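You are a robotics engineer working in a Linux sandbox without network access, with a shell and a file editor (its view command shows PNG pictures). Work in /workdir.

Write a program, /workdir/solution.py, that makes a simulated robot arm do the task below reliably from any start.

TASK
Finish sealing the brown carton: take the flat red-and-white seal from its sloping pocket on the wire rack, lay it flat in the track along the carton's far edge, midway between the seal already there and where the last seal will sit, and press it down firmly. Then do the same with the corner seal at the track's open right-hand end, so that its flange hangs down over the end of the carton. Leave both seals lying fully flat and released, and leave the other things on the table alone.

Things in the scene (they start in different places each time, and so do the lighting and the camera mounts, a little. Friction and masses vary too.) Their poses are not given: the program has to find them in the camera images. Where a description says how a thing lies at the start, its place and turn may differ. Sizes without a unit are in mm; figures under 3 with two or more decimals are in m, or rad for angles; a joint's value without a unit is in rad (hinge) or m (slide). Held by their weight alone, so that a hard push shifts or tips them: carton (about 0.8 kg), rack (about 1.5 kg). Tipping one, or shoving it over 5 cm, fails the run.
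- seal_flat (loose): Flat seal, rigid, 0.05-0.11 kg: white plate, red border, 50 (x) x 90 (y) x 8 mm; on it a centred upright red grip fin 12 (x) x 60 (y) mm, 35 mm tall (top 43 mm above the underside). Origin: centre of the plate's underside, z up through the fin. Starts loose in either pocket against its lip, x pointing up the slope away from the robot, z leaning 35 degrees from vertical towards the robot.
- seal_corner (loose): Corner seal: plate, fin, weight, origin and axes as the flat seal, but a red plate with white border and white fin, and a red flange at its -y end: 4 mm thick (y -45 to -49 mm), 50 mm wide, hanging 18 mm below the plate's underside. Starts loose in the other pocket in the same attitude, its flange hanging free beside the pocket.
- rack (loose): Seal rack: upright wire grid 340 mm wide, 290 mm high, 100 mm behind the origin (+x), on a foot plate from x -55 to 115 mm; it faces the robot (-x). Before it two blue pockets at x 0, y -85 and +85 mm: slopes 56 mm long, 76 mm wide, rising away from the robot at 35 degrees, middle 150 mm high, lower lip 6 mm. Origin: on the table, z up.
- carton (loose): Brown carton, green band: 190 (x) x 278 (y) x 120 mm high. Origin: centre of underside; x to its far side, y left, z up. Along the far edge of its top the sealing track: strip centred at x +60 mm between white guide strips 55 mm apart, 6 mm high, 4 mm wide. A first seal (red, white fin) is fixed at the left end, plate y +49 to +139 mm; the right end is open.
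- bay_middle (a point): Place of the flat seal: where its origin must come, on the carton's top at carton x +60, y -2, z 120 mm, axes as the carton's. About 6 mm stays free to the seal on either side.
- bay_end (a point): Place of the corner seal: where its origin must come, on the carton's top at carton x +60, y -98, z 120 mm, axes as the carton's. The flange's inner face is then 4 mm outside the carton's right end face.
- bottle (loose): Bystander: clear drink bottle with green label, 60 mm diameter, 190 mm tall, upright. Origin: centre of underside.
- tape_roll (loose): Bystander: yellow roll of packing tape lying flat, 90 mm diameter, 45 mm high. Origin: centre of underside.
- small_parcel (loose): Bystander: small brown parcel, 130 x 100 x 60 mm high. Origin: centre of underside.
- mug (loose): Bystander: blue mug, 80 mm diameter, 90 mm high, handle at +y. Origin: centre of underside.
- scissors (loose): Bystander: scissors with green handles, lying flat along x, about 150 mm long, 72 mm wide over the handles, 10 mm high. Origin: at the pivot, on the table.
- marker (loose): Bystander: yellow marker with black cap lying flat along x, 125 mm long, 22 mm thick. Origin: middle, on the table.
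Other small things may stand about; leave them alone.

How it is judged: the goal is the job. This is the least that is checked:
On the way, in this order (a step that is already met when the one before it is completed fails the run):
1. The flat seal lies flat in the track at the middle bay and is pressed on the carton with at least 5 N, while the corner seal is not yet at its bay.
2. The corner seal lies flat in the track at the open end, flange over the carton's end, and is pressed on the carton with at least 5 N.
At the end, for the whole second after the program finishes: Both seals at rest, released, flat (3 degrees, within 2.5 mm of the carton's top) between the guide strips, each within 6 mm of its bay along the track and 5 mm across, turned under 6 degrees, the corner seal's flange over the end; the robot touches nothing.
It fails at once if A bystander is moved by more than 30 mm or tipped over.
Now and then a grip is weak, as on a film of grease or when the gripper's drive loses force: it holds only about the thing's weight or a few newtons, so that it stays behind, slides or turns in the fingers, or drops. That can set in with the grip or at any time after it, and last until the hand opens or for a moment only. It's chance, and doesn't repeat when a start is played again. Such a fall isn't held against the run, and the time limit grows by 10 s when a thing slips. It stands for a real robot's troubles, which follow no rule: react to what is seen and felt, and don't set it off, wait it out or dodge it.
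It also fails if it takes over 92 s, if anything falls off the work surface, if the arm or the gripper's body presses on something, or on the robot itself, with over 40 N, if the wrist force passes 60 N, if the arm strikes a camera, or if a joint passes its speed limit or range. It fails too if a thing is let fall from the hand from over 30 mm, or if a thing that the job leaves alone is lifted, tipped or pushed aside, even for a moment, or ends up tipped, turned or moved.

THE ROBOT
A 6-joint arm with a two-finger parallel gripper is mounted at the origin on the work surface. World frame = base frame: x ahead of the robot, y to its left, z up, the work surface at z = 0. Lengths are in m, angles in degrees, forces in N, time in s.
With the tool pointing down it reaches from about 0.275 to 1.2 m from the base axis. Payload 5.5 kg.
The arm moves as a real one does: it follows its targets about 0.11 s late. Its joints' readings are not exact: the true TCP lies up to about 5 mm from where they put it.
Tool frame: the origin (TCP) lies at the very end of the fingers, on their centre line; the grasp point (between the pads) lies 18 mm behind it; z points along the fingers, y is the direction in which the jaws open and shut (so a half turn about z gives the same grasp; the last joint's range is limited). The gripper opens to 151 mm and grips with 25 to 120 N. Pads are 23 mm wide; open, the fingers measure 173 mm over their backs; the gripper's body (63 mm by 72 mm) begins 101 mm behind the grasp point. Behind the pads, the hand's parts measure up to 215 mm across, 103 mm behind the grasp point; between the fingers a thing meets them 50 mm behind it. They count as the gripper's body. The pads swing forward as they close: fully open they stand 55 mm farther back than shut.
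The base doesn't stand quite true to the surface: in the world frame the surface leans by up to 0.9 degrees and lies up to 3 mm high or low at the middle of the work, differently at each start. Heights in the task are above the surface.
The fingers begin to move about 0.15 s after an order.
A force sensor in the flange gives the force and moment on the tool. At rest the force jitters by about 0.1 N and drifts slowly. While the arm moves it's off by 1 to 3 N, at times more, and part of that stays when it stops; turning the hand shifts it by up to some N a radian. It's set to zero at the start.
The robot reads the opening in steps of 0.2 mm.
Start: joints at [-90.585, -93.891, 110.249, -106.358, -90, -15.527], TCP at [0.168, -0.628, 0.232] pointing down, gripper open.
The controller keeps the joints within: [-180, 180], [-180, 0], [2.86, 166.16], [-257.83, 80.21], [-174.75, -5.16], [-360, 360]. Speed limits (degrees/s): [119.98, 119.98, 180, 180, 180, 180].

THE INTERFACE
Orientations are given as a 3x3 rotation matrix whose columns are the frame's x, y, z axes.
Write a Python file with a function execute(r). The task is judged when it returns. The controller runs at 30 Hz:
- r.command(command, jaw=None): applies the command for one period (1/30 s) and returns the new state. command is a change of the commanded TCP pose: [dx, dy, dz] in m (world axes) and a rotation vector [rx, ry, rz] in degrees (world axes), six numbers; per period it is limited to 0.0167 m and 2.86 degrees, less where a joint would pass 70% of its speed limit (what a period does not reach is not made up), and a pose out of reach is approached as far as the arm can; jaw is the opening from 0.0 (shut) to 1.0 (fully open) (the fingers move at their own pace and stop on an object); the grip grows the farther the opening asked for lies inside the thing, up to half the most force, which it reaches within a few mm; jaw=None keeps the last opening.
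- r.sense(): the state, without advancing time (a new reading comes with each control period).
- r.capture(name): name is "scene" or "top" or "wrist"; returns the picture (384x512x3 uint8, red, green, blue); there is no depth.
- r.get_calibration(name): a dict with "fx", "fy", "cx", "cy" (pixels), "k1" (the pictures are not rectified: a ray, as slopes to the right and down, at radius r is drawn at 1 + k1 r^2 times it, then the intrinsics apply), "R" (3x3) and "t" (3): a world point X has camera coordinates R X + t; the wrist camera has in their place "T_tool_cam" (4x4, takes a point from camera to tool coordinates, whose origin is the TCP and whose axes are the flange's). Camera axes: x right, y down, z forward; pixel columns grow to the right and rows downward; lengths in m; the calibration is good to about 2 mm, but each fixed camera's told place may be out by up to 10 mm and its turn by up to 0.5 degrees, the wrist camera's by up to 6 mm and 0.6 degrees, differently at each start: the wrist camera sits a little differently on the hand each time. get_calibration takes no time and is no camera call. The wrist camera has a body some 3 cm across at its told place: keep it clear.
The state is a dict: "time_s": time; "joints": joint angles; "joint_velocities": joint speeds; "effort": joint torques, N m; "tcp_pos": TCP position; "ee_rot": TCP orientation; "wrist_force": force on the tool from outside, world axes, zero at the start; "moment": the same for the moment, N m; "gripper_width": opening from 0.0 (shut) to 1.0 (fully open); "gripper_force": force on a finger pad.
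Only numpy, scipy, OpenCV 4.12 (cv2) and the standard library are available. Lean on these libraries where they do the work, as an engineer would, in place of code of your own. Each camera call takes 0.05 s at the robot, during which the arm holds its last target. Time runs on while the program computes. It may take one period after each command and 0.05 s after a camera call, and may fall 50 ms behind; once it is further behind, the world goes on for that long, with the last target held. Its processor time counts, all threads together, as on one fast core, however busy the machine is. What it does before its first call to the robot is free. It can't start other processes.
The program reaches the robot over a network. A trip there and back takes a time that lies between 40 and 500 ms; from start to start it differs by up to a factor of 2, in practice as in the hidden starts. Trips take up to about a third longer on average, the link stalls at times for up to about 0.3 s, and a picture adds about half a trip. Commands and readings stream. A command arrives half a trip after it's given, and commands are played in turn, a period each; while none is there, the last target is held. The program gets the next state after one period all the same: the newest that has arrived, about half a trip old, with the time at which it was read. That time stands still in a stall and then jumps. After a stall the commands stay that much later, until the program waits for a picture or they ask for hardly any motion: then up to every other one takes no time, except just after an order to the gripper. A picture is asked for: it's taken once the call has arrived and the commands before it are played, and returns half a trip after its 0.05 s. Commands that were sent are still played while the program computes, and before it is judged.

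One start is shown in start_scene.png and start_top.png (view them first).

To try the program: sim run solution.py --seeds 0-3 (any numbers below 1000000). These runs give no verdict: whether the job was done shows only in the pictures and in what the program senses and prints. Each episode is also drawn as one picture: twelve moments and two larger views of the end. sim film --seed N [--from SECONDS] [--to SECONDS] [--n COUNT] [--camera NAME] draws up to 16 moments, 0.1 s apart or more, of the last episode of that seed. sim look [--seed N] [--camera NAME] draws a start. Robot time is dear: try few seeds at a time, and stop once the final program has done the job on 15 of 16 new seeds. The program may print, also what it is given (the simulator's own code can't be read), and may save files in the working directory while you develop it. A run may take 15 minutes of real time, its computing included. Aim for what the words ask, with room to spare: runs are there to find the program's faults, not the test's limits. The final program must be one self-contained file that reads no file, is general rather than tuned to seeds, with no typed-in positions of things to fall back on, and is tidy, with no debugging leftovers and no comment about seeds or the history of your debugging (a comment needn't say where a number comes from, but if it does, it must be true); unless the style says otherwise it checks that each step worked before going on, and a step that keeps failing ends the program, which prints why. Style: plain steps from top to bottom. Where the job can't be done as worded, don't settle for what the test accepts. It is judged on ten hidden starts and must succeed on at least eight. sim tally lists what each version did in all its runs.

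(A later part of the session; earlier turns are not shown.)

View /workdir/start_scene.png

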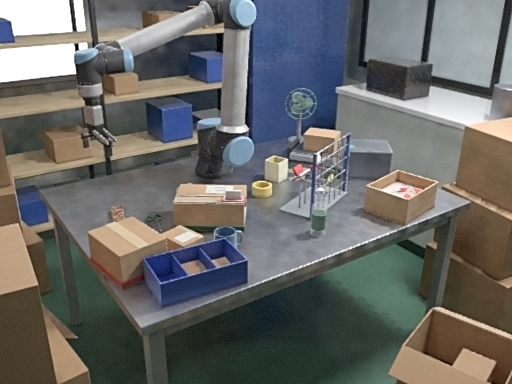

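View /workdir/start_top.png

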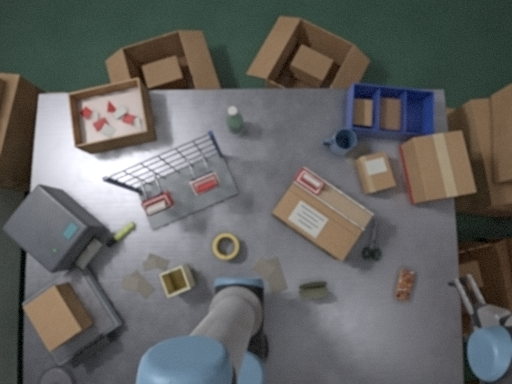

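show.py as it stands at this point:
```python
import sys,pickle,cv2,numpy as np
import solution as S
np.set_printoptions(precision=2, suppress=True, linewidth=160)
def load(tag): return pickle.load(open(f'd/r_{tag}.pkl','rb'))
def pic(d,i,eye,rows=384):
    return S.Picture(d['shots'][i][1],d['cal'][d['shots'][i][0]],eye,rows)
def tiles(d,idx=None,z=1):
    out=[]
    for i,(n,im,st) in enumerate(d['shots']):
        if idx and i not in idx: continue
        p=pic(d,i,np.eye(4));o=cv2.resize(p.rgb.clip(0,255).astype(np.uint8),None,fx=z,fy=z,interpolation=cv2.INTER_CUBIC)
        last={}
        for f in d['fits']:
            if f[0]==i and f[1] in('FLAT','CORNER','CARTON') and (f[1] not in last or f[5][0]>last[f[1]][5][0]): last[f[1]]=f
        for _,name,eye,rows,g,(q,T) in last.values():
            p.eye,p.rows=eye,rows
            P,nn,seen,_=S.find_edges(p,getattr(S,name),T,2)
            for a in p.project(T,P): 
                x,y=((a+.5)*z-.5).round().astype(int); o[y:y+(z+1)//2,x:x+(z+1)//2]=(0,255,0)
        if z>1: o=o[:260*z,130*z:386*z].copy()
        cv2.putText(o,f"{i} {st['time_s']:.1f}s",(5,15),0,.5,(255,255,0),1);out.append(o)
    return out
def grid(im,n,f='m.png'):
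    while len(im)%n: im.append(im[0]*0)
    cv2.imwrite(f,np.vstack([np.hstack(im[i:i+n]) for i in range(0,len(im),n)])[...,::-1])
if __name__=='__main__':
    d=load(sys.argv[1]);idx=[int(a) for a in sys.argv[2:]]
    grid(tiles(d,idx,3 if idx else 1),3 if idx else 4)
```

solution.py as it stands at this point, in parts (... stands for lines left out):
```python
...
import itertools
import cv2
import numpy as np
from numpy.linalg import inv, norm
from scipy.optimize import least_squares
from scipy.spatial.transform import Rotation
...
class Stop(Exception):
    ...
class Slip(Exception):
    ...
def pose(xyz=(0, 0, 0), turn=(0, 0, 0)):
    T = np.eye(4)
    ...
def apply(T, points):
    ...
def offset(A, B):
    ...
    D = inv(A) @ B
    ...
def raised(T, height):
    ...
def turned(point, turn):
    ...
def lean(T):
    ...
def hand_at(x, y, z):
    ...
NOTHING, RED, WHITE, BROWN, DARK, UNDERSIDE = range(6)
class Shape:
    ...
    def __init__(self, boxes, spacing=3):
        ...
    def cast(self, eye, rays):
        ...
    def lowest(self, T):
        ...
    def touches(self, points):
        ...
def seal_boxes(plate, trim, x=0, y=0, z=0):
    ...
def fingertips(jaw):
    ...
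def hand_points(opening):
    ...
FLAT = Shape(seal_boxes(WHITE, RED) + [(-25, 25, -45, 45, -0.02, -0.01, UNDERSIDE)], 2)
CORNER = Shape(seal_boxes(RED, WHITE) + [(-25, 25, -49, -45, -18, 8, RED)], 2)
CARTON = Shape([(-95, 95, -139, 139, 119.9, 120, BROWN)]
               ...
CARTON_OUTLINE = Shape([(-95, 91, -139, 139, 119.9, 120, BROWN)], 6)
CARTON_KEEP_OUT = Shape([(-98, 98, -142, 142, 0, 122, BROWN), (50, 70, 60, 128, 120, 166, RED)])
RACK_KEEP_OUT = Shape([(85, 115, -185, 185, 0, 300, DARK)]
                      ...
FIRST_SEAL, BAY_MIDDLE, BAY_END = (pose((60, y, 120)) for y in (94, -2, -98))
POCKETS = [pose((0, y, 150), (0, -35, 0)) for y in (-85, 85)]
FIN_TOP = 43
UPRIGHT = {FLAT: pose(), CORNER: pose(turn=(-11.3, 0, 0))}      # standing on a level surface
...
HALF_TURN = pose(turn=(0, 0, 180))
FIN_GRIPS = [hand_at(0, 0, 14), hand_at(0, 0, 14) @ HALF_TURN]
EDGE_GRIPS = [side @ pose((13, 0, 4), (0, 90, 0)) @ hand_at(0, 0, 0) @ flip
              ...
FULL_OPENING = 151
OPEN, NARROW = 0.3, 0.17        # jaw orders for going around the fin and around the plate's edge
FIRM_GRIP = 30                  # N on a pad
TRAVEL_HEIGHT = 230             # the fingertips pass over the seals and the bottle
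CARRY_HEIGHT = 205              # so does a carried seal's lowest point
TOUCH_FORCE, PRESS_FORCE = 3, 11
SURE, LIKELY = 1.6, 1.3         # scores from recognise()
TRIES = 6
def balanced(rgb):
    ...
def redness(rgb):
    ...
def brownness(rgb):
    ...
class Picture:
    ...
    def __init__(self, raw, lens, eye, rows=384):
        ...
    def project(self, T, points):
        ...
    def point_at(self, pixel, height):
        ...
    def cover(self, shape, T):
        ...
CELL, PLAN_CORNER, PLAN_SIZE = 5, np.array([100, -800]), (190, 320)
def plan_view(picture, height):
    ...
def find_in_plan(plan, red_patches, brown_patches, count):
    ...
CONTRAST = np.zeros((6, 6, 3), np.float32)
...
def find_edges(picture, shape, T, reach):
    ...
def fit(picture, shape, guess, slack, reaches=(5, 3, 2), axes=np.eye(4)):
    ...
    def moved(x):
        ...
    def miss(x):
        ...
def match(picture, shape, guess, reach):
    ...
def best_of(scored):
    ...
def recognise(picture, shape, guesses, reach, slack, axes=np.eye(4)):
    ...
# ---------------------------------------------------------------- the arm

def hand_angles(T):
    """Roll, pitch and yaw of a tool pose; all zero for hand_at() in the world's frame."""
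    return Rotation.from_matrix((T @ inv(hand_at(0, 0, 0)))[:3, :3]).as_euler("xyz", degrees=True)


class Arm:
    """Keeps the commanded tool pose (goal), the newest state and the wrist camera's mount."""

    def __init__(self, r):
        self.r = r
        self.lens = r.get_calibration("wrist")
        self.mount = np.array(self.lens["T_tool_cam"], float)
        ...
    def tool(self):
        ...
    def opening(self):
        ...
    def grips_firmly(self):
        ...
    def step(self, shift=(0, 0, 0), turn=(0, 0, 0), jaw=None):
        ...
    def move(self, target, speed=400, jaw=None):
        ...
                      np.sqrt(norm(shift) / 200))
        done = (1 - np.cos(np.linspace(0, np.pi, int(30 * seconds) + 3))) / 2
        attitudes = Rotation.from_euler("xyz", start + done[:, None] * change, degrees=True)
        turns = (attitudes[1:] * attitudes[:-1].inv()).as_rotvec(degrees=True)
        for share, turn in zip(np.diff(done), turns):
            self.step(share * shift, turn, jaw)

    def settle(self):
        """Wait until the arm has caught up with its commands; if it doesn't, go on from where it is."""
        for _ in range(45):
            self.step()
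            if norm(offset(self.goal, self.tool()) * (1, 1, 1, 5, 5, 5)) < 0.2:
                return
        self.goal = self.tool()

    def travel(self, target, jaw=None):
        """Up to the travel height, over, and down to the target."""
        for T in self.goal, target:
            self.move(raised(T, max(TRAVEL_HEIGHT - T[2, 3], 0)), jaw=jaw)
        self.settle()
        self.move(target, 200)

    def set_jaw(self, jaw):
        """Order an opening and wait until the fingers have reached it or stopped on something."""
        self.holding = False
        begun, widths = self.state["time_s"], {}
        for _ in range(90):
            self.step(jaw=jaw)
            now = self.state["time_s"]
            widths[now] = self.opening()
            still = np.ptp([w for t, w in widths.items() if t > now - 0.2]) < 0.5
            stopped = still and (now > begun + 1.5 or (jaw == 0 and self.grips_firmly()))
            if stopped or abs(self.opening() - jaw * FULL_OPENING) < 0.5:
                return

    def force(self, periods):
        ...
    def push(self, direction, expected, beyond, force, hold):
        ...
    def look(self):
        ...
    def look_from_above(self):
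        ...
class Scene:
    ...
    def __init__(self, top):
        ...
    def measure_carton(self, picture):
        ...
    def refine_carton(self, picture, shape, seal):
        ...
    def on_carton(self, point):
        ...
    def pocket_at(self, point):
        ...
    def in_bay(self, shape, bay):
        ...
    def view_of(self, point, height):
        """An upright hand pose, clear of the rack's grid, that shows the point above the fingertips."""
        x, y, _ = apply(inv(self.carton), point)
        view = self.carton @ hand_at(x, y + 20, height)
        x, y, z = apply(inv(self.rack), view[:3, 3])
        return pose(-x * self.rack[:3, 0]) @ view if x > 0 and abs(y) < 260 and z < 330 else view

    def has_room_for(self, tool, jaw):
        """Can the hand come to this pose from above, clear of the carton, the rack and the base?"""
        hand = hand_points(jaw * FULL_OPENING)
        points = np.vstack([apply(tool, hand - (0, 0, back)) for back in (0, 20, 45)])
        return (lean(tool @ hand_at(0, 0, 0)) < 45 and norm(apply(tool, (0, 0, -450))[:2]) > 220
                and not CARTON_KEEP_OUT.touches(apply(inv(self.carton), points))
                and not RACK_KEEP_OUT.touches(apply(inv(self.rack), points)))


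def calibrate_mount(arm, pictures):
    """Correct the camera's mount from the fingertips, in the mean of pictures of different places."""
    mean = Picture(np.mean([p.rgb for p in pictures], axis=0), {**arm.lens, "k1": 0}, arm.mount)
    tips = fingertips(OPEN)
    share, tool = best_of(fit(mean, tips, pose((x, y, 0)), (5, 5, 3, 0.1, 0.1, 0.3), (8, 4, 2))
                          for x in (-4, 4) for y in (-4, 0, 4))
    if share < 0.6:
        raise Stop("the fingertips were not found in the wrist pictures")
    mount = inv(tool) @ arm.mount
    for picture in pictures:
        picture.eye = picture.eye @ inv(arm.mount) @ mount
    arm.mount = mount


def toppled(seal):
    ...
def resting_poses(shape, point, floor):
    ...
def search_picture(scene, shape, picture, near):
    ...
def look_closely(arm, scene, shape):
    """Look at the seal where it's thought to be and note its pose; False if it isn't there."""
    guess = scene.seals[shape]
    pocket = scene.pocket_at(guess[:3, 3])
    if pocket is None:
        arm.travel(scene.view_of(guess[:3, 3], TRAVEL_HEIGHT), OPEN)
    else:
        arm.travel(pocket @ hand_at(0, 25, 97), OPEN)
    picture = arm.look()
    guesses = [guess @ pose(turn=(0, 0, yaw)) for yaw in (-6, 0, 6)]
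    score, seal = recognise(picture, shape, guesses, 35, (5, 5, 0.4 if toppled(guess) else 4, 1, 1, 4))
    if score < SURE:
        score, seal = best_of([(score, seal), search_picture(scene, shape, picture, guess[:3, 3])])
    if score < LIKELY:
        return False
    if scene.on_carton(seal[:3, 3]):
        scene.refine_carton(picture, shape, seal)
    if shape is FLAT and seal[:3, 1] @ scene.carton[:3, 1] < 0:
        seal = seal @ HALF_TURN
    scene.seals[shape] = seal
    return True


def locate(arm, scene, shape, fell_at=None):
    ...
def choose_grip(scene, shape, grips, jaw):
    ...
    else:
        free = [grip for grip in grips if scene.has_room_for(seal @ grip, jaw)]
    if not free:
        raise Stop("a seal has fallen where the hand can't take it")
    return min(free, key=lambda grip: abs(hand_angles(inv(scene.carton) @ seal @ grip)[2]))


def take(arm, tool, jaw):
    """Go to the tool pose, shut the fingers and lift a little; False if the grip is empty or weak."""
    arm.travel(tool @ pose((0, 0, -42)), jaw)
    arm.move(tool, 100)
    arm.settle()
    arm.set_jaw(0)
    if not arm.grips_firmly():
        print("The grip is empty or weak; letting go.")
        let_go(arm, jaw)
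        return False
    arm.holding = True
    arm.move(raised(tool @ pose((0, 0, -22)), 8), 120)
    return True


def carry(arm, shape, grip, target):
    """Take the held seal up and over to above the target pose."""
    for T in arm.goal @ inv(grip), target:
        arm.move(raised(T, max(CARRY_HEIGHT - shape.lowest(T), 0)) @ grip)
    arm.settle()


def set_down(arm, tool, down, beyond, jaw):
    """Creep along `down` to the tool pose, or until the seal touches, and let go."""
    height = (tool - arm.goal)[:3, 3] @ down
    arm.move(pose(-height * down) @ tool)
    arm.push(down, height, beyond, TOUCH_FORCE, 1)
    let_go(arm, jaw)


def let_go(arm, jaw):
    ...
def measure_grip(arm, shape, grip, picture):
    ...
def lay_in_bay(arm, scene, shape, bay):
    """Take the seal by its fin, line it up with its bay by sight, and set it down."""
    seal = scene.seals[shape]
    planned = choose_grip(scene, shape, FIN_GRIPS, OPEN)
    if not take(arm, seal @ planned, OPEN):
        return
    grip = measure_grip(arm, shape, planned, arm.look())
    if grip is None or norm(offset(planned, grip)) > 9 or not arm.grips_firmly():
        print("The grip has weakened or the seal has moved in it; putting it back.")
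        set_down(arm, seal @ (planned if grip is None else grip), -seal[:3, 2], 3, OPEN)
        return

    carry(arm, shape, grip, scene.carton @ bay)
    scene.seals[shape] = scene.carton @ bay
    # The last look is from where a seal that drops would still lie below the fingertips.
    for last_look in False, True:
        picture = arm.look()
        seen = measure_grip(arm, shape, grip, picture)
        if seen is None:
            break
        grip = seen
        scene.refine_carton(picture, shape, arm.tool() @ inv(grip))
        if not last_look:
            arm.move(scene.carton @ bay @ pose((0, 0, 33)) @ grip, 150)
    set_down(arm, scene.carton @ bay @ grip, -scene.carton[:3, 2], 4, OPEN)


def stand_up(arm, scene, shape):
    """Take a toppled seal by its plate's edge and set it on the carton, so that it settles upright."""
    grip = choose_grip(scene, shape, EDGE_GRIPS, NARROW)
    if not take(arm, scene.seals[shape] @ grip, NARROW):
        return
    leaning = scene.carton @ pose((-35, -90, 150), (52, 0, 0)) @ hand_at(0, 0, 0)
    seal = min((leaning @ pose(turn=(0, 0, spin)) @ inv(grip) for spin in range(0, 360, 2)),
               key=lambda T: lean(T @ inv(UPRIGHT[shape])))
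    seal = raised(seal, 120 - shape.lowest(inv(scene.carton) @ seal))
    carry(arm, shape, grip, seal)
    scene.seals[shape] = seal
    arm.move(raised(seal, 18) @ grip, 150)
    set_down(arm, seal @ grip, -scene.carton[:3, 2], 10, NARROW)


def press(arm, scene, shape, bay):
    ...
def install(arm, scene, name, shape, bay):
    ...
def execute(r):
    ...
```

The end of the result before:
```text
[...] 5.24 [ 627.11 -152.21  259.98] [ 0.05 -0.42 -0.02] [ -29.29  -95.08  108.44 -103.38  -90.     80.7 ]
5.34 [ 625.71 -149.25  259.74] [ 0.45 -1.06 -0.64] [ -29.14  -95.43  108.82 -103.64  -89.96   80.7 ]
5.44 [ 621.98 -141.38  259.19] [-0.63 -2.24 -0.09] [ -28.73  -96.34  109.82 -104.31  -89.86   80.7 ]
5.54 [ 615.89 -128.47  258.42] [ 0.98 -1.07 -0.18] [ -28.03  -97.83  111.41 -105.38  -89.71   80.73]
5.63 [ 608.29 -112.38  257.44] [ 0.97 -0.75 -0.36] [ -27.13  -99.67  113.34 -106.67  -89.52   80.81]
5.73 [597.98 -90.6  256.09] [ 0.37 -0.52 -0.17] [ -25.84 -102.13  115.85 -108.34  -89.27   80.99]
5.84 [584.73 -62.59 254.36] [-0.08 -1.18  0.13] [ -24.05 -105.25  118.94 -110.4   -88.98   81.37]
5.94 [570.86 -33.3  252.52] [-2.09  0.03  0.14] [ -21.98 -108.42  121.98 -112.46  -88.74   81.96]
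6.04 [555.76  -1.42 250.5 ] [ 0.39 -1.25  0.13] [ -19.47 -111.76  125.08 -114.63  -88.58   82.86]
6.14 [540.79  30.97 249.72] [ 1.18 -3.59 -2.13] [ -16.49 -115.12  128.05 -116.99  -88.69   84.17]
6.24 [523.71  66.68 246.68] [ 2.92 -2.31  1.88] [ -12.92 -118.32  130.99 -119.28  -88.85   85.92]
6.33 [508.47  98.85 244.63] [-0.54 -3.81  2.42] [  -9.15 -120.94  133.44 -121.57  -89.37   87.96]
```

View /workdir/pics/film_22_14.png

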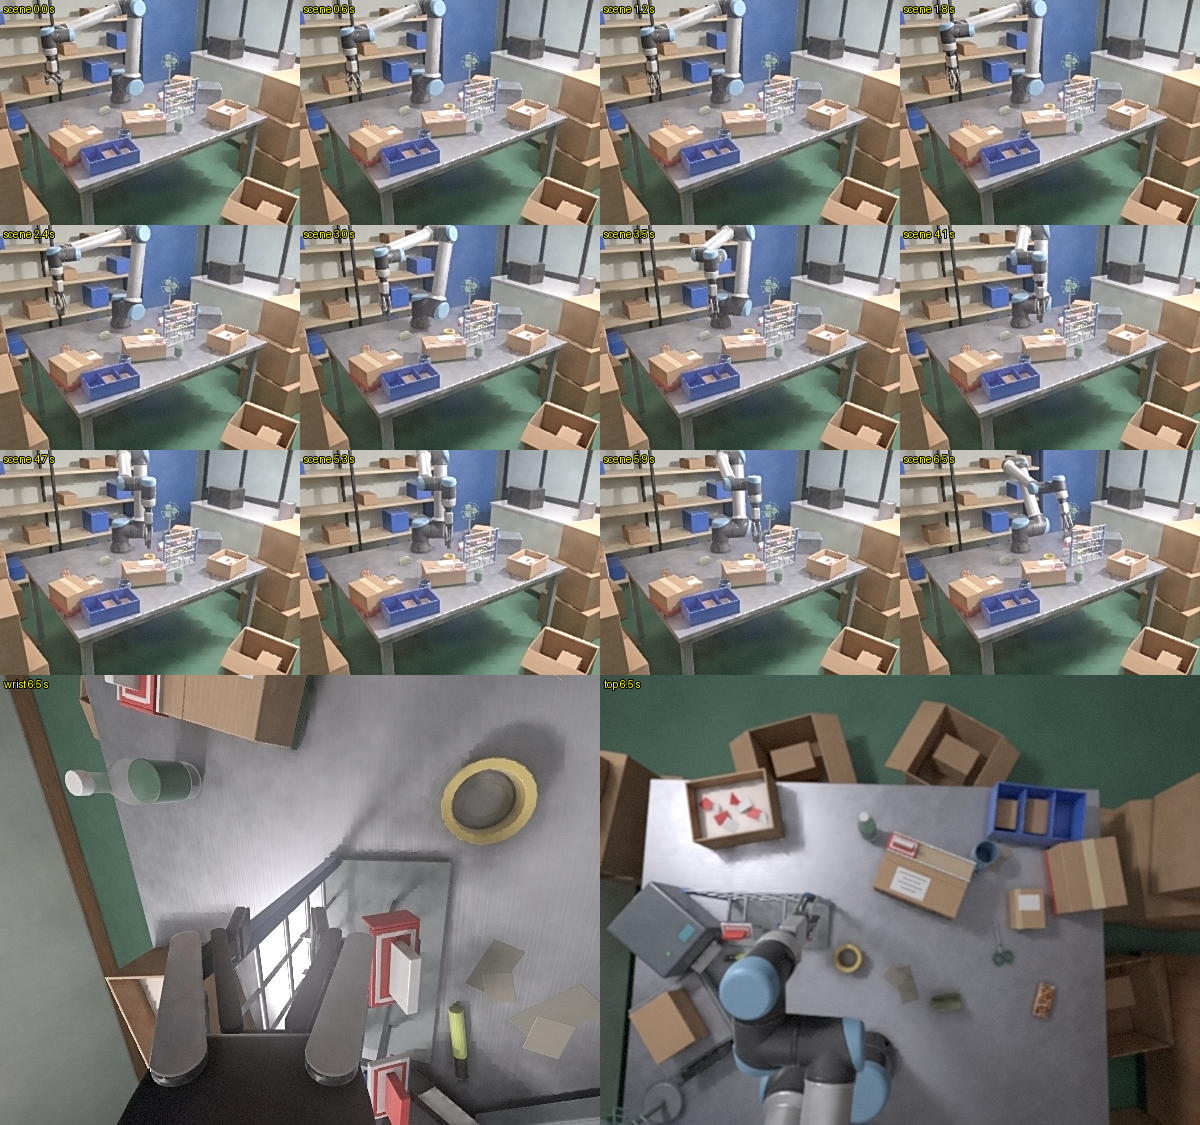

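```bash
cd /workdir; python3 - <<'E'
s=open('tail.py').read()
a=s.index("    def move(");b=s.index("    def settle(")
s=s[:a]+'''    def move(self, target, speed=400, jaw=None, bow=(0, 0, 0)):
        """Move with a smooth start and stop, along a line or bowed; speed is the peak, in mm/s.

        Yaw doesn't go the short way through 180 degrees, so the last joint never winds up.
        """
        shift = target[:3, 3] - self.goal[:3, 3]
        length = np.hypot(norm(shift), 2 * norm(bow))
        start = hand_angles(self.goal)
        change = hand_angles(target) - start
        change[2] -= 360 * np.trunc(change[2] / 330)
        seconds = max(np.pi / 2 * length / speed, np.pi / 2 * norm(change) / 70, np.sqrt(length / 200))
        done = (1 - np.cos(np.linspace(0, np.pi, int(30 * seconds) + 3)))[:, None] / 2
        places = done * shift + np.sin(np.pi * done) * bow
        attitudes = Rotation.from_euler("xyz", start + done * change, degrees=True)
        turns = (attitudes[1:] * attitudes[:-1].inv()).as_rotvec(degrees=True)
        for step, turn in zip(np.diff(places, axis=0), turns):
            self.step(step, turn, jaw)

'''+s[b:]
a=s.index("    def travel(");b=s.index("    def set_jaw(")
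s=s[:a]+s[b:]
s=s.replace('''    def has_room_for(''','''    def bow_around_grid(self, start, end):
        """The least sideways bow that keeps a move as far from the rack's grid as its ends, or 120 mm."""
        a, b = apply(inv(self.rack), [start[:3, 3], end[:3, 3]])
        done = np.linspace(0, 1, 40)[:, None]
        for bow in range(0, 250, 10):
            x, y, _ = (a + done * (b - a) - np.sin(np.pi * done) * (bow, 0, 0)).T
            gap = np.hypot(x - 100, np.maximum(np.abs(y) - 170, 0))
            if gap.min() >= min(gap[0], gap[-1], 120) - 1:
                return -bow * self.rack[:3, 0]
        raise Stop("there is no way around the rack")

    def has_room_for(''')
s=s.replace('''def calibrate_mount(''','''def cross(arm, scene, above_start, above_end, jaw=None):
    """Rise, go over to the other pose around the rack's grid, and come to rest."""
    arm.move(above_start, jaw=jaw)
    arm.move(above_end, bow=scene.bow_around_grid(above_start, above_end))
    arm.settle()


def travel(arm, scene, target, jaw):
    """Take the empty hand up to the travel height, over, and down to the target."""
    cross(arm, scene, *(raised(T, max(TRAVEL_HEIGHT - T[2, 3], 0)) for T in (arm.goal, target)), jaw)
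    arm.move(target, 200)


def calibrate_mount(''')
s=s.replace("arm.travel(","travel(arm, scene, ")
s=s.replace("def take(arm, tool","def take(arm, scene, tool").replace("take(arm, seal @","take(arm, scene, seal @").replace("take(arm, scene.seals","take(arm, scene, scene.seals")
a=s.index("def carry(");b=s.index("def set_down(")
s=s[:a]+'''def carry(arm, scene, shape, grip, target):
    """Take the held seal up and over to above the target pose."""
    ends = arm.goal @ inv(grip), target
    cross(arm, scene, *(raised(T, max(CARRY_HEIGHT - shape.lowest(T), 0)) @ grip for T in ends))


'''+s[b:]
s=s.replace("carry(arm, shape,","carry(arm, scene, shape,")
open('tail.py','w').write(s)
E
cat head.py tail.py > solution.py
cat > t7.py <<'E'
from show import *
from solution import *
import glob
# wrist-centre distance from logs: joint 1 = bearing of the wrist centre less asin(d4/r)
X=[];Q=[]
for f in glob.glob('d/r_*'):
    d=pickle.load(open(f,'rb'))
    if d.get('rack') is not None:
        k,c=d['rack'],d['carton'];print(f,'rack r %.0f bearing %.0f yaw %.0f'%(norm(k[:2,3]),np.degrees(np.arctan2(k[1,3],k[0,3])),np.degrees(np.arctan2(k[1,0],k[0,0]))),'carton r %.0f bearing %.0f yaw %.0f'%(norm(c[:2,3]),np.degrees(np.arctan2(c[1,3],c[0,3])),np.degrees(np.arctan2(c[1,0],c[0,0]))),'q3max %.0f'%max(s['joints'][2] for s,_,_ in d['log']),np.abs([s['joint_velocities'] for s,_,_ in d['log']]).max(0).round())
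    for s,_,_ in d['log'][::20]: X.append(np.r_[s['tcp_pos']*1000,s['ee_rot'][:,2]]);Q.append(s['joints'][0])
X=np.array(X)
def q1(X,L,d4):
    w=X[:,:2]-L*X[:,3:5];return np.degrees(np.arctan2(w[:,1],w[:,0])-np.arcsin(d4/norm(w,axis=1)))
r=least_squares(lambda p:q1(X,*p)-Q,[400,170]);print(r.x,np.abs(r.fun).max());L,D4=r.x
class Fake(Arm):
    def __init__(s,T): s.goal=T;s.path=[T]
    def step(s,shift=(0,0,0),turn=(0,0,0),jaw=None): s.goal=pose(shift)@turned(s.goal[:3,3],turn)@s.goal;s.path.append(s.goal)
    def settle(s): pass
rng=np.random.default_rng(0);res=[];H=hand_points(45)[::2]
for n in range(150):
    sc=Scene.__new__(Scene)
    def pl(r,b,y): return pose((r*np.cos(np.radians(b)),r*np.sin(np.radians(b)),0),(0,0,y))
    sc.rack=pl(rng.choice([490,500,600,700]),rng.uniform(8,32),rng.uniform(0,38));sc.carton=pl(rng.choice([470,560,660]),rng.uniform(-34,-12),rng.uniform(-48,-12))
    a=Fake(sc.carton@hand_at(20,10,260))
    for p,sh,bay in zip(POCKETS[::rng.choice([1,-1])],(FLAT,CORNER),(BAY_MIDDLE,BAY_END)):
        P=sc.rack@p;travel(a,sc,P@hand_at(0,25,97),OPEN);g=FIN_GRIPS[0];travel(a,sc,P@g@pose((0,0,-42)),OPEN);a.move(P@g,100);a.move(raised(P@g@pose((0,0,-22)),8),120)
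        carry(a,sc,sh,g,sc.carton@bay);a.move(sc.view_of((sc.carton@bay)[:3,3],230))
    Xp=np.array([np.r_[T[:3,3],T[:3,2]] for T in a.path]);gap=1e9
    for T in a.path[::2]:
        x,y,z=apply(inv(sc.rack)@T,H).T;gap=min(gap,np.sqrt((x-100)**2+np.maximum(abs(y)-175,0)**2+np.maximum(z-295,0)**2).min())
    res.append((gap,np.abs(np.diff(q1(Xp,L,D4))).max()*30,norm(Xp[:,:2]-L*Xp[:,3:5],axis=1).min(),norm(sc.rack[:2,3])))
res=np.array(res);print('gap min',np.sort(res[:,0])[:5]);print('q1 speed',res[np.argsort(-res[:,1])[:10]])
E
python3 t7.py
```

```text
d/r_76483.pkl rack r 611 bearing 26 yaw 12 carton r 508 bearing -19 yaw -37 q3max 143 [56. 23. 24. 43. 17. 75.]
d/r_67359.pkl rack r 531 bearing 20 yaw -8 carton r 435 bearing -25 yaw -40 q3max 143 [73. 23. 17. 44. 26. 78.]
d/r_62561.pkl rack r 617 bearing 17 yaw 4 carton r 538 bearing -17 yaw -23 q3max 148 [49. 33. 37. 51. 20. 64.]
d/r_39772.pkl rack r 642 bearing 22 yaw 8 carton r 590 bearing -17 yaw -32 q3max 139 [45. 20. 22. 38. 14. 72.]
d/r_87000.pkl rack r 513 bearing 24 yaw 4 carton r 638 bearing -16 yaw -21 q3max 134 [46. 34. 31. 27.  9. 61.]
d/r_84850.pkl rack r 634 bearing 23 yaw 32 carton r 519 bearing -28 yaw -36 q3max 148 [41. 32. 38. 39. 29. 79.]
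d/r_38282.pkl rack r 682 bearing 18 yaw 36 carton r 505 bearing -11 yaw -39 q3max 144 [43. 18. 20. 33. 29. 76.]
d/r_40566.pkl rack r 636 bearing 21 yaw 16 carton r 642 bearing -17 yaw -32 q3max 146 [40. 36. 40. 38. 19. 68.]
d/r_97779.pkl rack r 580 bearing 23 yaw 8 carton r 634 bearing -25 yaw -35 q3max 151 [51. 41. 36. 33. 22. 73.]
d/r_13070.pkl rack r 653 bearing 20 yaw 12 carton r 602 bearing -26 yaw -27 q3max 146 [45. 28. 30. 39. 16. 69.]
[399.76 174.  ] 2.6290081223123707e-13
Traceback (most recent call last):
  File "/workdir/t7.py", line 26, in <module>
    P=sc.rack@p;travel(a,sc,P@hand_at(0,25,97),OPEN);g=FIN_GRIPS[0];travel(a,sc,P@g@pose((0,0,-42)),OPEN);a.move(P@g,100);a.move(raised(P@g@pose((0,0,-22)),8),120)
                ~~~~~~^^^^^^^^^^^^^^^^^^^^^^^^^^^^^^
  File "/workdir/solution.py", line 543, in travel
    cross(arm, scene, *(raised(T, max(TRAVEL_HEIGHT - T[2, 3], 0)) for T in (arm.goal, target)), jaw)
    ~~~~~^^^^^^^^^^^^^^^^^^^^^^^^^^^^^^^^^^^^^^^^^^^^^^^^^^^^^^^^^^^^^^^^^^^^^^^^^^^^^^^^^^^^^^^^^^^^
  File "/workdir/solution.py", line 537, in cross
    arm.move(above_end, bow=scene.bow_around_grid(above_start, above_end))
                            ~~~~~~~~~~~~~~~~~~~~~^^^^^^^^^^^^^^^^^^^^^^^^
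  File "/workdir/solution.py", line 523, in bow_around_grid
    raise Stop("there is no way around the rack")
solution.Stop: there is no way around the rack
```

```bash
cd /workdir; python3 - <<'E'
s=open('tail.py').read()
a=s.index("    def bow_around_grid(");b=s.index("    def has_room_for(")
s=s[:a]+'''    def bow_around_grid(self, start, end):
        """The least sideways bow that keeps a move 120 mm from the rack's grid, or as far as can be."""
        a, b = apply(inv(self.rack), [start[:3, 3], end[:3, 3]])
        done = np.linspace(0, 1, 40)[:, None]

        def gap(bow):
            x, y, _ = (a + done * (b - a) - np.sin(np.pi * done) * (bow, 0, 0)).T
            return min(120, np.hypot(x - 100, np.maximum(np.abs(y) - 170, 0)).min())

        return -max(range(0, 250, 10), key=gap) * self.rack[:3, 0]

'''+s[b:]
open('tail.py','w').write(s)
t=open('t7.py').read()
t=t.replace("rng.uniform(0,38)","rng.uniform(-15,42)").replace("[470,560,660]","[430,560,660]").replace("rng.uniform(-34,-12)","rng.uniform(-32,-10)").replace("rng.uniform(8,32)","rng.uniform(10,32)")
t=t.replace("    a=Fake(","    if RACK_KEEP_OUT.touches(apply(inv(sc.rack)@sc.carton,Shape([(-135,135,-180,180,0,120,1)],10).points)): continue\n    a=Fake(").replace("range(150)","range(200)")
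t=t.replace("norm(sc.rack[:2,3])))","norm(sc.rack[:2,3]),np.degrees(np.arctan2(sc.rack[1,0],sc.rack[0,0])-np.arctan2(sc.rack[1,3],sc.rack[0,3]))))")
open('t7.py','w').write(t)
E
cat head.py tail.py > solution.py; python3 t7.py | tail -13
```

```text
d/r_13070.pkl rack r 653 bearing 20 yaw 12 carton r 602 bearing -26 yaw -27 q3max 146 [45. 28. 30. 39. 16. 69.]
[399.76 174.  ] 2.6290081223123707e-13
gap min [65.46 69.67 70.8  71.63 71.78]
q1 speed [[ 83.99 112.34 232.68 490.   -41.67]
 [ 69.67 110.77 224.31 490.   -40.23]
 [ 71.97 103.21 208.74 490.   -41.13]
 [ 74.94  98.48 212.52 500.   -25.92]
 [ 65.46  93.38 204.39 490.   -23.75]
 [ 78.72  92.08 224.44 500.   -39.35]
 [ 72.06  90.23 226.78 490.   -36.52]
 [ 76.81  88.96 231.05 490.   -40.34]
 [ 75.55  88.41 221.49 490.   -34.9 ]
 [ 71.63  86.71 243.89 500.   -36.32]]
```

```bash
cd /workdir; python3 - <<'E'
s=open('tail.py').read()
s=s.replace('''    arm.move(above_end, bow=scene.bow_around_grid(above_start, above_end))
''','''    # The base joint has to turn fast when the wrist is near its axis.
    speed = np.clip(1.25 * min(wrist_radius(above_start), wrist_radius(above_end)), 200, 400)
    arm.move(above_end, speed, bow=scene.bow_around_grid(above_start, above_end))
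''')
s=s.replace("norm(apply(tool, (0, 0, -450))[:2]) > 220","wrist_radius(tool) > 200")
s=s.replace('''class Arm:''','''def wrist_radius(T):
    """How far the wrist is from the base's axis at a tool pose."""
    return norm(apply(T, (0, 0, -400))[:2])


class Arm:''')
open('tail.py','w').write(s)
E
cat head.py tail.py > solution.py; python3 t7.py | tail -11 | head -4
(cat solution.py wrap.py inj.py; echo "SPAN=(0.0,0.6)") > dev.py; sim run dev.py --seeds 11,14,15,16
```

```text
gap min [65.46 69.67 70.98 71.63 71.78]
q1 speed [[ 83.99 112.34 232.6  490.   -41.67]
 [ 69.67 108.48 224.31 490.   -40.23]
 [ 71.97 101.6  208.75 490.   -41.13]
seed 11: ran (20.04 s, 0.83 s of it while the program computed)
  peaks (forces smoothed over 0.04 s; joint_speed as a share of its limit): {'wrist_N': 5.56, 'joint_speed': 0.61}
  printed:
      6.9 #3   seen [-245.2  432.9   35.4    8.2  -34.8   26.9] [0.89, 0.0] 1.86
     11.8 #4   held [-0.2 -0.  -1.  -0.5 -0.1 -0. ] [0.9] 21N
    The grip has weakened or the seal has moved in it; putting it back.
     15.7 #4   push 3.2 N, touch -3.9 mm late
     18.3 #5   seen [-275.7  436.4 -109.7    0.7   -1.4   24.2] [1.0, 0.0] 1.95
    Stopped: a seal has fallen where the hand can't take it
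    log 67359
seed 14: stopped at 112.01 s: out of time (112.01 s, 1.93 s of it while the program computed)
  peaks (forces smoothed over 0.04 s; joint_speed as a share of its limit): {'wrist_N': 20.55, 'joint_speed': 0.59}
  printed:
      7.9 #3   seen [-351.   378.4   40.5    7.   -35.    20.6] [0.85, 0.0] 1.78
     12.2 #4   held [ -1.1  -0.5 -29.1  -2.7   0.3  -0.1] [0.91] 4N
    The grip has weakened or the seal has moved in it; putting it back.
     14.2 #4   push 0.8 N, touch 3.0 mm late
     16.7 #5   seen [-349.1  378.    40.5    6.6  -35.4   20.2] [0.87, 0.0] 1.81
     21.0 #6   held [-0.5 -0.3  0.6 -0.4 -0.2 -0.1] [0.89] 61N
    INJECT at 0.25, t=22.6
    The flat seal slipped out of the fingers.
     33.8 #10   seen [-203.6 -151.2  -90.7   24.6 -113.9    9.5] [0.94, 0.0] 1.93
    The flat seal has toppled; standing it up.
     48.0 #10   push 6.5 N, touch 0.8 mm late
     52.3 #11   seen [-89.5 -87.2   1.   -2.2   1.1 -87.3] [0.96, 0.81] 1.92
     58.2 #12   held [ 0.  -0.6 -1.5  0.1  0.1 -0. ] [0.79] 60N
     61.3 #13   held [ 0.  -0.8 -2.2 -0.5 -0.2 -0.2] [0.82] 60N
     62.6 #14   held [ 0.1 -0.9 -2.4 -1.2 -0.4 -0.4] [0.85] 60N
     68.5 #14   push 9.6 N, touch 1.2 mm late
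     70.8 #15   seen [ 1.6 -0.7 -2.9 -1.2  0.2 -0.3] [0.94, 0.98] 1.91
     75.4 #15   push 18.8 N, touch 0.4 mm late
     76.8 #16   seen [ 2.  -0.9 -3.1 -1.8  0.3 -0.4] [0.98, 0.99] 1.95
    The flat seal lies in its bay, pressed with 19 N.
     80.2 #17   seen [-285.9  316.6   36.2    6.7  -33.7   20.5] [0.98, 0.0] 1.92
     84.4 #18   held [ 0.1  0.1  1.1 -0.2 -0.   0.1] [0.98] 13N
    The grip has weakened or the seal has moved in it; putting it back.
     90.7 #18   push 5.4 N, touch 2.5 mm late
     93.4 #19   seen [-284.9  317.1   35.7    7.7  -33.4   20.9] [0.99, 0.0] 1.93
     97.4 #20   held [ 0.1 -0.1  1.2 -1.1 -0.  -0.1] [0.99] 60N
    INJECT at 0.23, t=99.7
    The corner seal slipped out of the fingers.
    104.7 #22   seen [-57.8  36.7  11.6 -10.6  -0.2   1.1] [0.82, 0.88] 1.71
    108.7 #23   held [-0.3  1.2 -3.7 -1.1  0.   0. ] [0.94] 60N
    110.5 #24   held [-0.3  1.4 -4.1 -1.1  0.3 -0.1] [0.98] 60N
    log 87000
seed 15: ran (27.63 s, 1.61 s of it while the program computed)
  peaks (forces smoothed over 0.04 s; joint_speed as a share of its limit): {'wrist_N': 7.11, 'joint_speed': 0.44}
  printed:
      7.8 #3   seen [-208.8  353.3   33.9   21.5  -32.    69.1] [0.85, 0.0] 1.79
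     12.1 #4   held [-0.1  0.1 -2.3 -0.4 -0.3 -0.1] [0.87] 60N
    INJECT at 0.34, t=13.7
    The flat seal slipped out of the fingers.
     26.1 #9   seen [-287.2  280.9  -95.7  -25.5  103.7   10.3] [0.62, 0.0] 1.61
    The flat seal has toppled; standing it up.
    Stopped: a seal has fallen where the hand can't take it
    log 38282
seed 16: ran (20.96 s, 0.82 s of it while the program computed)
  peaks (forces smoothed over 0.04 s; joint_speed as a share of its limit): {'wrist_N': 7.23, 'joint_speed': 0.4}
  printed:
      7.5 #3   seen [-306.6  441.4   35.    11.2  -34.7   33.9] [0.9, 0.0] 1.82
     11.7 #4   held [-0.6 -0.4  0.6 -0.2 -0.1 -0. ] [0.89] 60N
    INJECT at 0.12, t=12.9
    The flat seal slipped out of the fingers.
     19.3 #6   seen [-182.1  237.8 -113.     0.4    0.2   17. ] [0.92, 0.0] 1.87
    Stopped: a seal has fallen where the hand can't take it
    log 39772
seed 11 drawn, picture: /workdir/pics/film_26_11.png
seed 14 drawn, picture: /workdir/pics/film_26_14.png
seed 15 drawn, picture: /workdir/pics/film_26_15.png
seed 16 drawn, picture: /workdir/pics/film_26_16.png
4 run
```

```bash
cd /workdir; mkdir -p drop2; cp d/r_{67359,87000,38282,39772}.pkl drop2/; sim film --seed 11 --from 14.2 --to 17.2 --n 16 --camera wrist; python3 - <<'E'
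from show import *
from solution import *
d=load('67359');P=d['rack']@POCKETS[1]
for st,c,j in d['log'][::2]:
    if 9.3<st['time_s']<16.8: print(round(st['time_s'],2),apply(inv(P),st['tcp_pos']*1000),P[:3,:3].T@st['wrist_force'],round(st['gripper_width']*151,1),round(st['gripper_force']))
grid(tiles(d,[3,4,5],2)+tiles(load('38282'),[5,6,7,8,9],2)+tiles(load('39772'),[5,6],2)+tiles(load('87000'),[4,18],2),4)
for t in('67359','38282','39772'):
    d=load(t);print(offset(d['rack'],d['seals'][0]),offset(d['carton'],d['seals'][0]))
E
```

View /workdir/m.png

```text
picture: /workdir/pics/part_1_11.png
9.36 [17.36 11.21 56.85] [-4.58  0.59  0.68] 45.4 0
9.43 [13.01 11.15 50.76] [-4.6   0.98  0.55] 45.4 0
9.49 [10.49 11.05 47.39] [-4.72  0.7  -0.24] 45.4 0
9.56 [ 9.15 11.01 45.41] [-4.52  0.24  0.81] 45.4 0
9.62 [ 8.99 11.07 43.96] [-4.25  0.5   1.73] 45.4 0
9.69 [ 9.16 11.01 41.47] [-4.16  0.44  2.02] 45.4 0
9.76 [ 9.26 10.82 37.53] [-4.24  0.85  2.02] 45.4 0
9.82 [ 9.33 10.58 33.1 ] [-4.   -0.    1.63] 45.4 0
9.89 [ 9.38 10.19 26.53] [-4.78 -0.31  2.16] 45.4 0
9.96 [ 9.42  9.82 20.44] [-3.85  0.7   1.72] 45.4 0
10.03 [ 9.43  9.47 14.66] [-4.25  0.71  1.07] 45.4 0
10.09 [9.44 9.15 9.72] [-2.94  0.63  1.11] 45.4 0
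10.16 [9.42 8.9  6.05] [-3.63  0.53  1.1 ] 45.4 0
10.22 [9.42 8.76 3.98] [-3.67  0.22  0.65] 45.4 0
10.28 [9.47 8.73 3.32] [-3.62  0.49  1.28] 45.4 0
10.36 [9.54 8.73 3.11] [-3.62  0.56  1.41] 45.4 0
10.42 [9.57 8.77 3.09] [-3.96  0.79  1.37] 45.4 0
10.49 [9.59 8.79 3.1 ] [-3.93  0.76  1.48] 45.4 0
10.56 [9.59 8.8  3.1 ] [-3.84  0.68  1.19] 45.4 0
10.61 [9.61 8.8  3.11] [-3.92  0.79  1.28] 42.7 0
10.69 [9.61 8.8  3.11] [-3.91  0.83  1.17] 29.7 0
10.76 [9.6  8.8  3.11] [-3.89  0.69  1.36] 19.0 0
10.82 [9.96 8.85 3.26] [-0.63  2.25 10.05] 9.3 57
10.89 [10.1   8.94  3.33] [-2.57  0.57  4.8 ] 9.3 60
10.96 [10.1   8.94  3.33] [-2.57  0.64  4.61] 9.3 60
11.03 [10.09  8.94  3.33] [-2.59  0.82  4.53] 9.3 60
11.09 [10.1   8.94  3.33] [-2.62  0.71  4.64] 9.3 60
11.17 [10.1   8.93  3.33] [-2.56  0.67  4.45] 9.3 60
11.22 [9.97 8.95 3.54] [-2.72  0.6   0.23] 9.3 60
11.29 [9.93 8.85 5.11] [-3.21  0.48 -1.09] 10.8 26
11.34 [10.13  8.9   7.82] [-4.2   0.62 -0.24] 11.1 21
11.43 [11.08  9.2  14.75] [-5.44 -0.03  0.39] 11.1 21
11.49 [12.17  9.54 21.13] [-4.69  0.33  0.86] 11.1 21
11.55 [13.05  9.83 26.07] [-4.87  0.58  1.15] 11.1 21
11.62 [13.77 10.06 29.81] [-4.12  0.86  1.3 ] 11.1 21
11.68 [13.98 10.12 31.25] [-4.25  0.63  0.73] 11.1 21
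11.75 [13.93 10.09 31.59] [-4.23  0.24  0.42] 11.1 21
12.03 [13.78 10.01 31.58] [-4.3   0.43  0.57] 11.1 21
12.09 [13.78 10.01 31.58] [-4.1   0.58  0.52] 11.1 21
12.17 [13.4  10.03 31.57] [-3.76  0.79  0.68] 11.1 21
12.22 [12.29 10.12 31.57] [-3.88  0.19  0.71] 11.1 21
12.29 [10.63 10.19 31.52] [-4.53  0.15  0.51] 11.1 21
12.36 [ 9.62 10.18 31.48] [-4.38  0.23  0.83] 11.1 21
12.43 [ 9.36 10.2  31.49] [-4.11  0.49  0.54] 11.1 21
12.49 [ 9.35 10.21 31.5 ] [-3.84  0.41  0.63] 11.1 21
12.56 [ 9.34 10.2  31.5 ] [-4.03  0.41  0.54] 11.1 21
12.63 [ 9.33 10.23 31.5 ] [-3.99  0.46  0.45] 11.1 21
12.69 [ 9.36 10.24 31.46] [-4.24  0.16  0.52] 11.1 21
12.76 [ 9.38 10.24 31.02] [-4.16  0.43  0.51] 11.1 21
12.82 [ 9.37 10.21 30.42] [-3.85  0.41  0.68] 11.1 21
12.9 [ 9.36 10.13 29.48] [-4.45  0.47  0.9 ] 11.1 21
12.96 [ 9.37 10.09 28.9 ] [-4.31  0.61  0.67] 11.1 21
13.03 [ 9.38 10.05 28.18] [-4.25  0.21  0.84] 11.1 21
13.09 [ 9.4  10.02 27.56] [-4.16  0.63  1.03] 11.1 21
13.11 [ 9.4  10.01 27.37] [-4.22  0.56  1.18] 11.1 21
13.22 [ 9.4   9.94 26.21] [-4.39  0.47  1.06] 11.1 21
13.29 [ 9.4   9.89 25.59] [-4.48  0.34  1.02] 11.1 21
13.32 [ 9.39  9.88 25.46] [-4.56  0.48  0.96] 11.1 21
13.42 [ 9.41  9.86 24.92] [-4.48  0.59  0.79] 11.1 21
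13.48 [ 9.45  9.86 24.42] [-4.43  0.12  0.73] 11.1 21
13.57 [ 9.46  9.8  23.54] [-4.54  0.27  1.05] 11.1 21
13.62 [ 9.45  9.76 22.94] [-4.63  0.15  0.99] 11.1 21
13.68 [ 9.45  9.73 22.44] [-4.7   0.35  0.74] 11.1 21
13.76 [ 9.48  9.7  21.82] [-4.44  0.42  1.01] 11.1 21
13.82 [ 9.49  9.67 21.22] [-4.88  0.41  1.23] 11.1 21
13.88 [ 9.49  9.62 20.53] [-4.34  0.69  0.29] 11.1 21
13.96 [ 9.49  9.59 19.87] [-4.36  0.67  0.54] 11.1 21
14.03 [ 9.51  9.55 19.29] [-4.34  0.69  1.09] 11.1 21
14.09 [ 9.52  9.52 18.64] [-4.28  0.69  1.12] 11.1 21
14.16 [ 9.52  9.47 18.  ] [-4.53  0.27  0.96] 11.1 21
14.22 [ 9.53  9.45 17.37] [-4.32  0.71  0.91] 11.1 21
14.29 [ 9.54  9.41 16.79] [-4.31  0.72  1.32] 11.1 21
14.37 [ 9.56  9.38 16.06] [-4.54  0.34  0.67] 11.1 21
14.43 [ 9.56  9.34 15.4 ] [-4.63  0.23  1.01] 11.1 21
14.47 [ 9.57  9.31 15.  ] [-4.32  0.53  1.06] 11.1 21
14.56 [ 9.58  9.27 14.23] [-4.09 -0.08  1.01] 11.1 21
14.62 [ 9.57  9.23 13.64] [-4.14  0.54  0.91] 11.1 21
14.69 [ 9.59  9.2  13.02] [-4.22  0.71  1.28] 11.1 21
14.76 [ 9.61  9.17 12.39] [-4.3   0.71  1.3 ] 11.1 21
14.82 [ 9.61  9.13 11.82] [-4.19  0.7   1.13] 11.1 21
14.89 [ 9.63  9.09 11.11] [-4.35  0.72  1.14] 11.1 21
14.96 [ 9.63  9.06 10.5 ] [-3.96  0.75  1.06] 11.1 21
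15.03 [9.63 9.02 9.9 ] [-4.37  0.49  0.96] 11.1 21
15.09 [9.64 8.99 9.47] [-4.4   0.66  0.92] 11.1 21
15.11 [9.64 8.99 9.35] [-4.25  0.45  1.  ] 11.1 21
15.11 [9.64 8.99 9.35] [-4.25  0.45  1.  ] 11.1 21
15.29 [9.8  8.99 8.3 ] [-4.35  0.49  3.55] 11.1 21
15.35 [9.81 8.97 8.17] [-4.43  0.4   3.66] 11.1 21
15.43 [9.82 8.98 8.05] [-4.34  0.65  3.69] 11.1 21
15.49 [9.82 8.98 7.93] [-4.38  0.56  3.76] 11.1 21
15.57 [9.82 8.98 7.83] [-4.34  0.58  3.61] 11.1 21
15.61 [9.82 8.97 7.8 ] [-4.27  0.61  3.82] 11.3 21
15.69 [9.82 8.98 7.79] [-4.47  0.49  3.68] 11.3 21
15.76 [9.83 8.98 7.79] [-4.37  0.44  3.73] 11.3 21
15.82 [9.81 8.99 7.82] [-4.3   0.59  2.87] 11.3 20
15.89 [9.71 9.   7.95] [-4.18  0.36  1.4 ] 11.3 20
15.97 [9.68 8.94 8.  ] [-4.38  0.36  0.93] 11.3 20
16.02 [9.7  8.94 8.03] [-3.65  0.46  1.11] 16.2 0
16.09 [9.72 8.94 8.04] [-4.08  0.51  1.44] 26.8 0
16.16 [9.72 8.94 8.04] [-4.06  0.56  1.52] 37.6 0
16.23 [9.7  8.93 8.03] [-4.28  0.49  1.04] 45.1 0
16.29 [9.72 8.94 8.04] [-4.12  0.62  1.25] 45.4 0
16.36 [9.73 8.93 8.04] [-4.14  0.69  1.12] 45.4 0
16.43 [9.64 8.91 8.26] [-4.33  0.64  0.74] 45.4 0
16.49 [ 9.52  8.94 10.07] [-4.51 -0.18 -0.02] 45.4 0
16.56 [ 9.39  9.11 14.36] [-4.15  0.15 -0.34] 45.4 0
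16.62 [ 9.36  9.44 20.75] [-4.27  0.72  0.48] 45.4 0
16.7 [ 9.41  9.9  29.  ] [-4.14  0.73  1.96] 45.4 0
16.77 [ 9.5  10.3  35.69] [-4.21  0.71  1.94] 45.4 0
[ -8.69 110.25   1.2   -0.37  -2.    -7.5 ] [-215.69  434.38   10.3     0.7    -1.38   24.19]
[-91.01 135.17  20.79  44.47  99.97 -41.6 ] [-227.19  278.94   24.28  -25.52  103.7    10.29]
[ -28.38 -147.38    6.54   -0.47   -0.64  -23.42] [-122.07  235.81    7.02    0.38    0.23   17.02]
```

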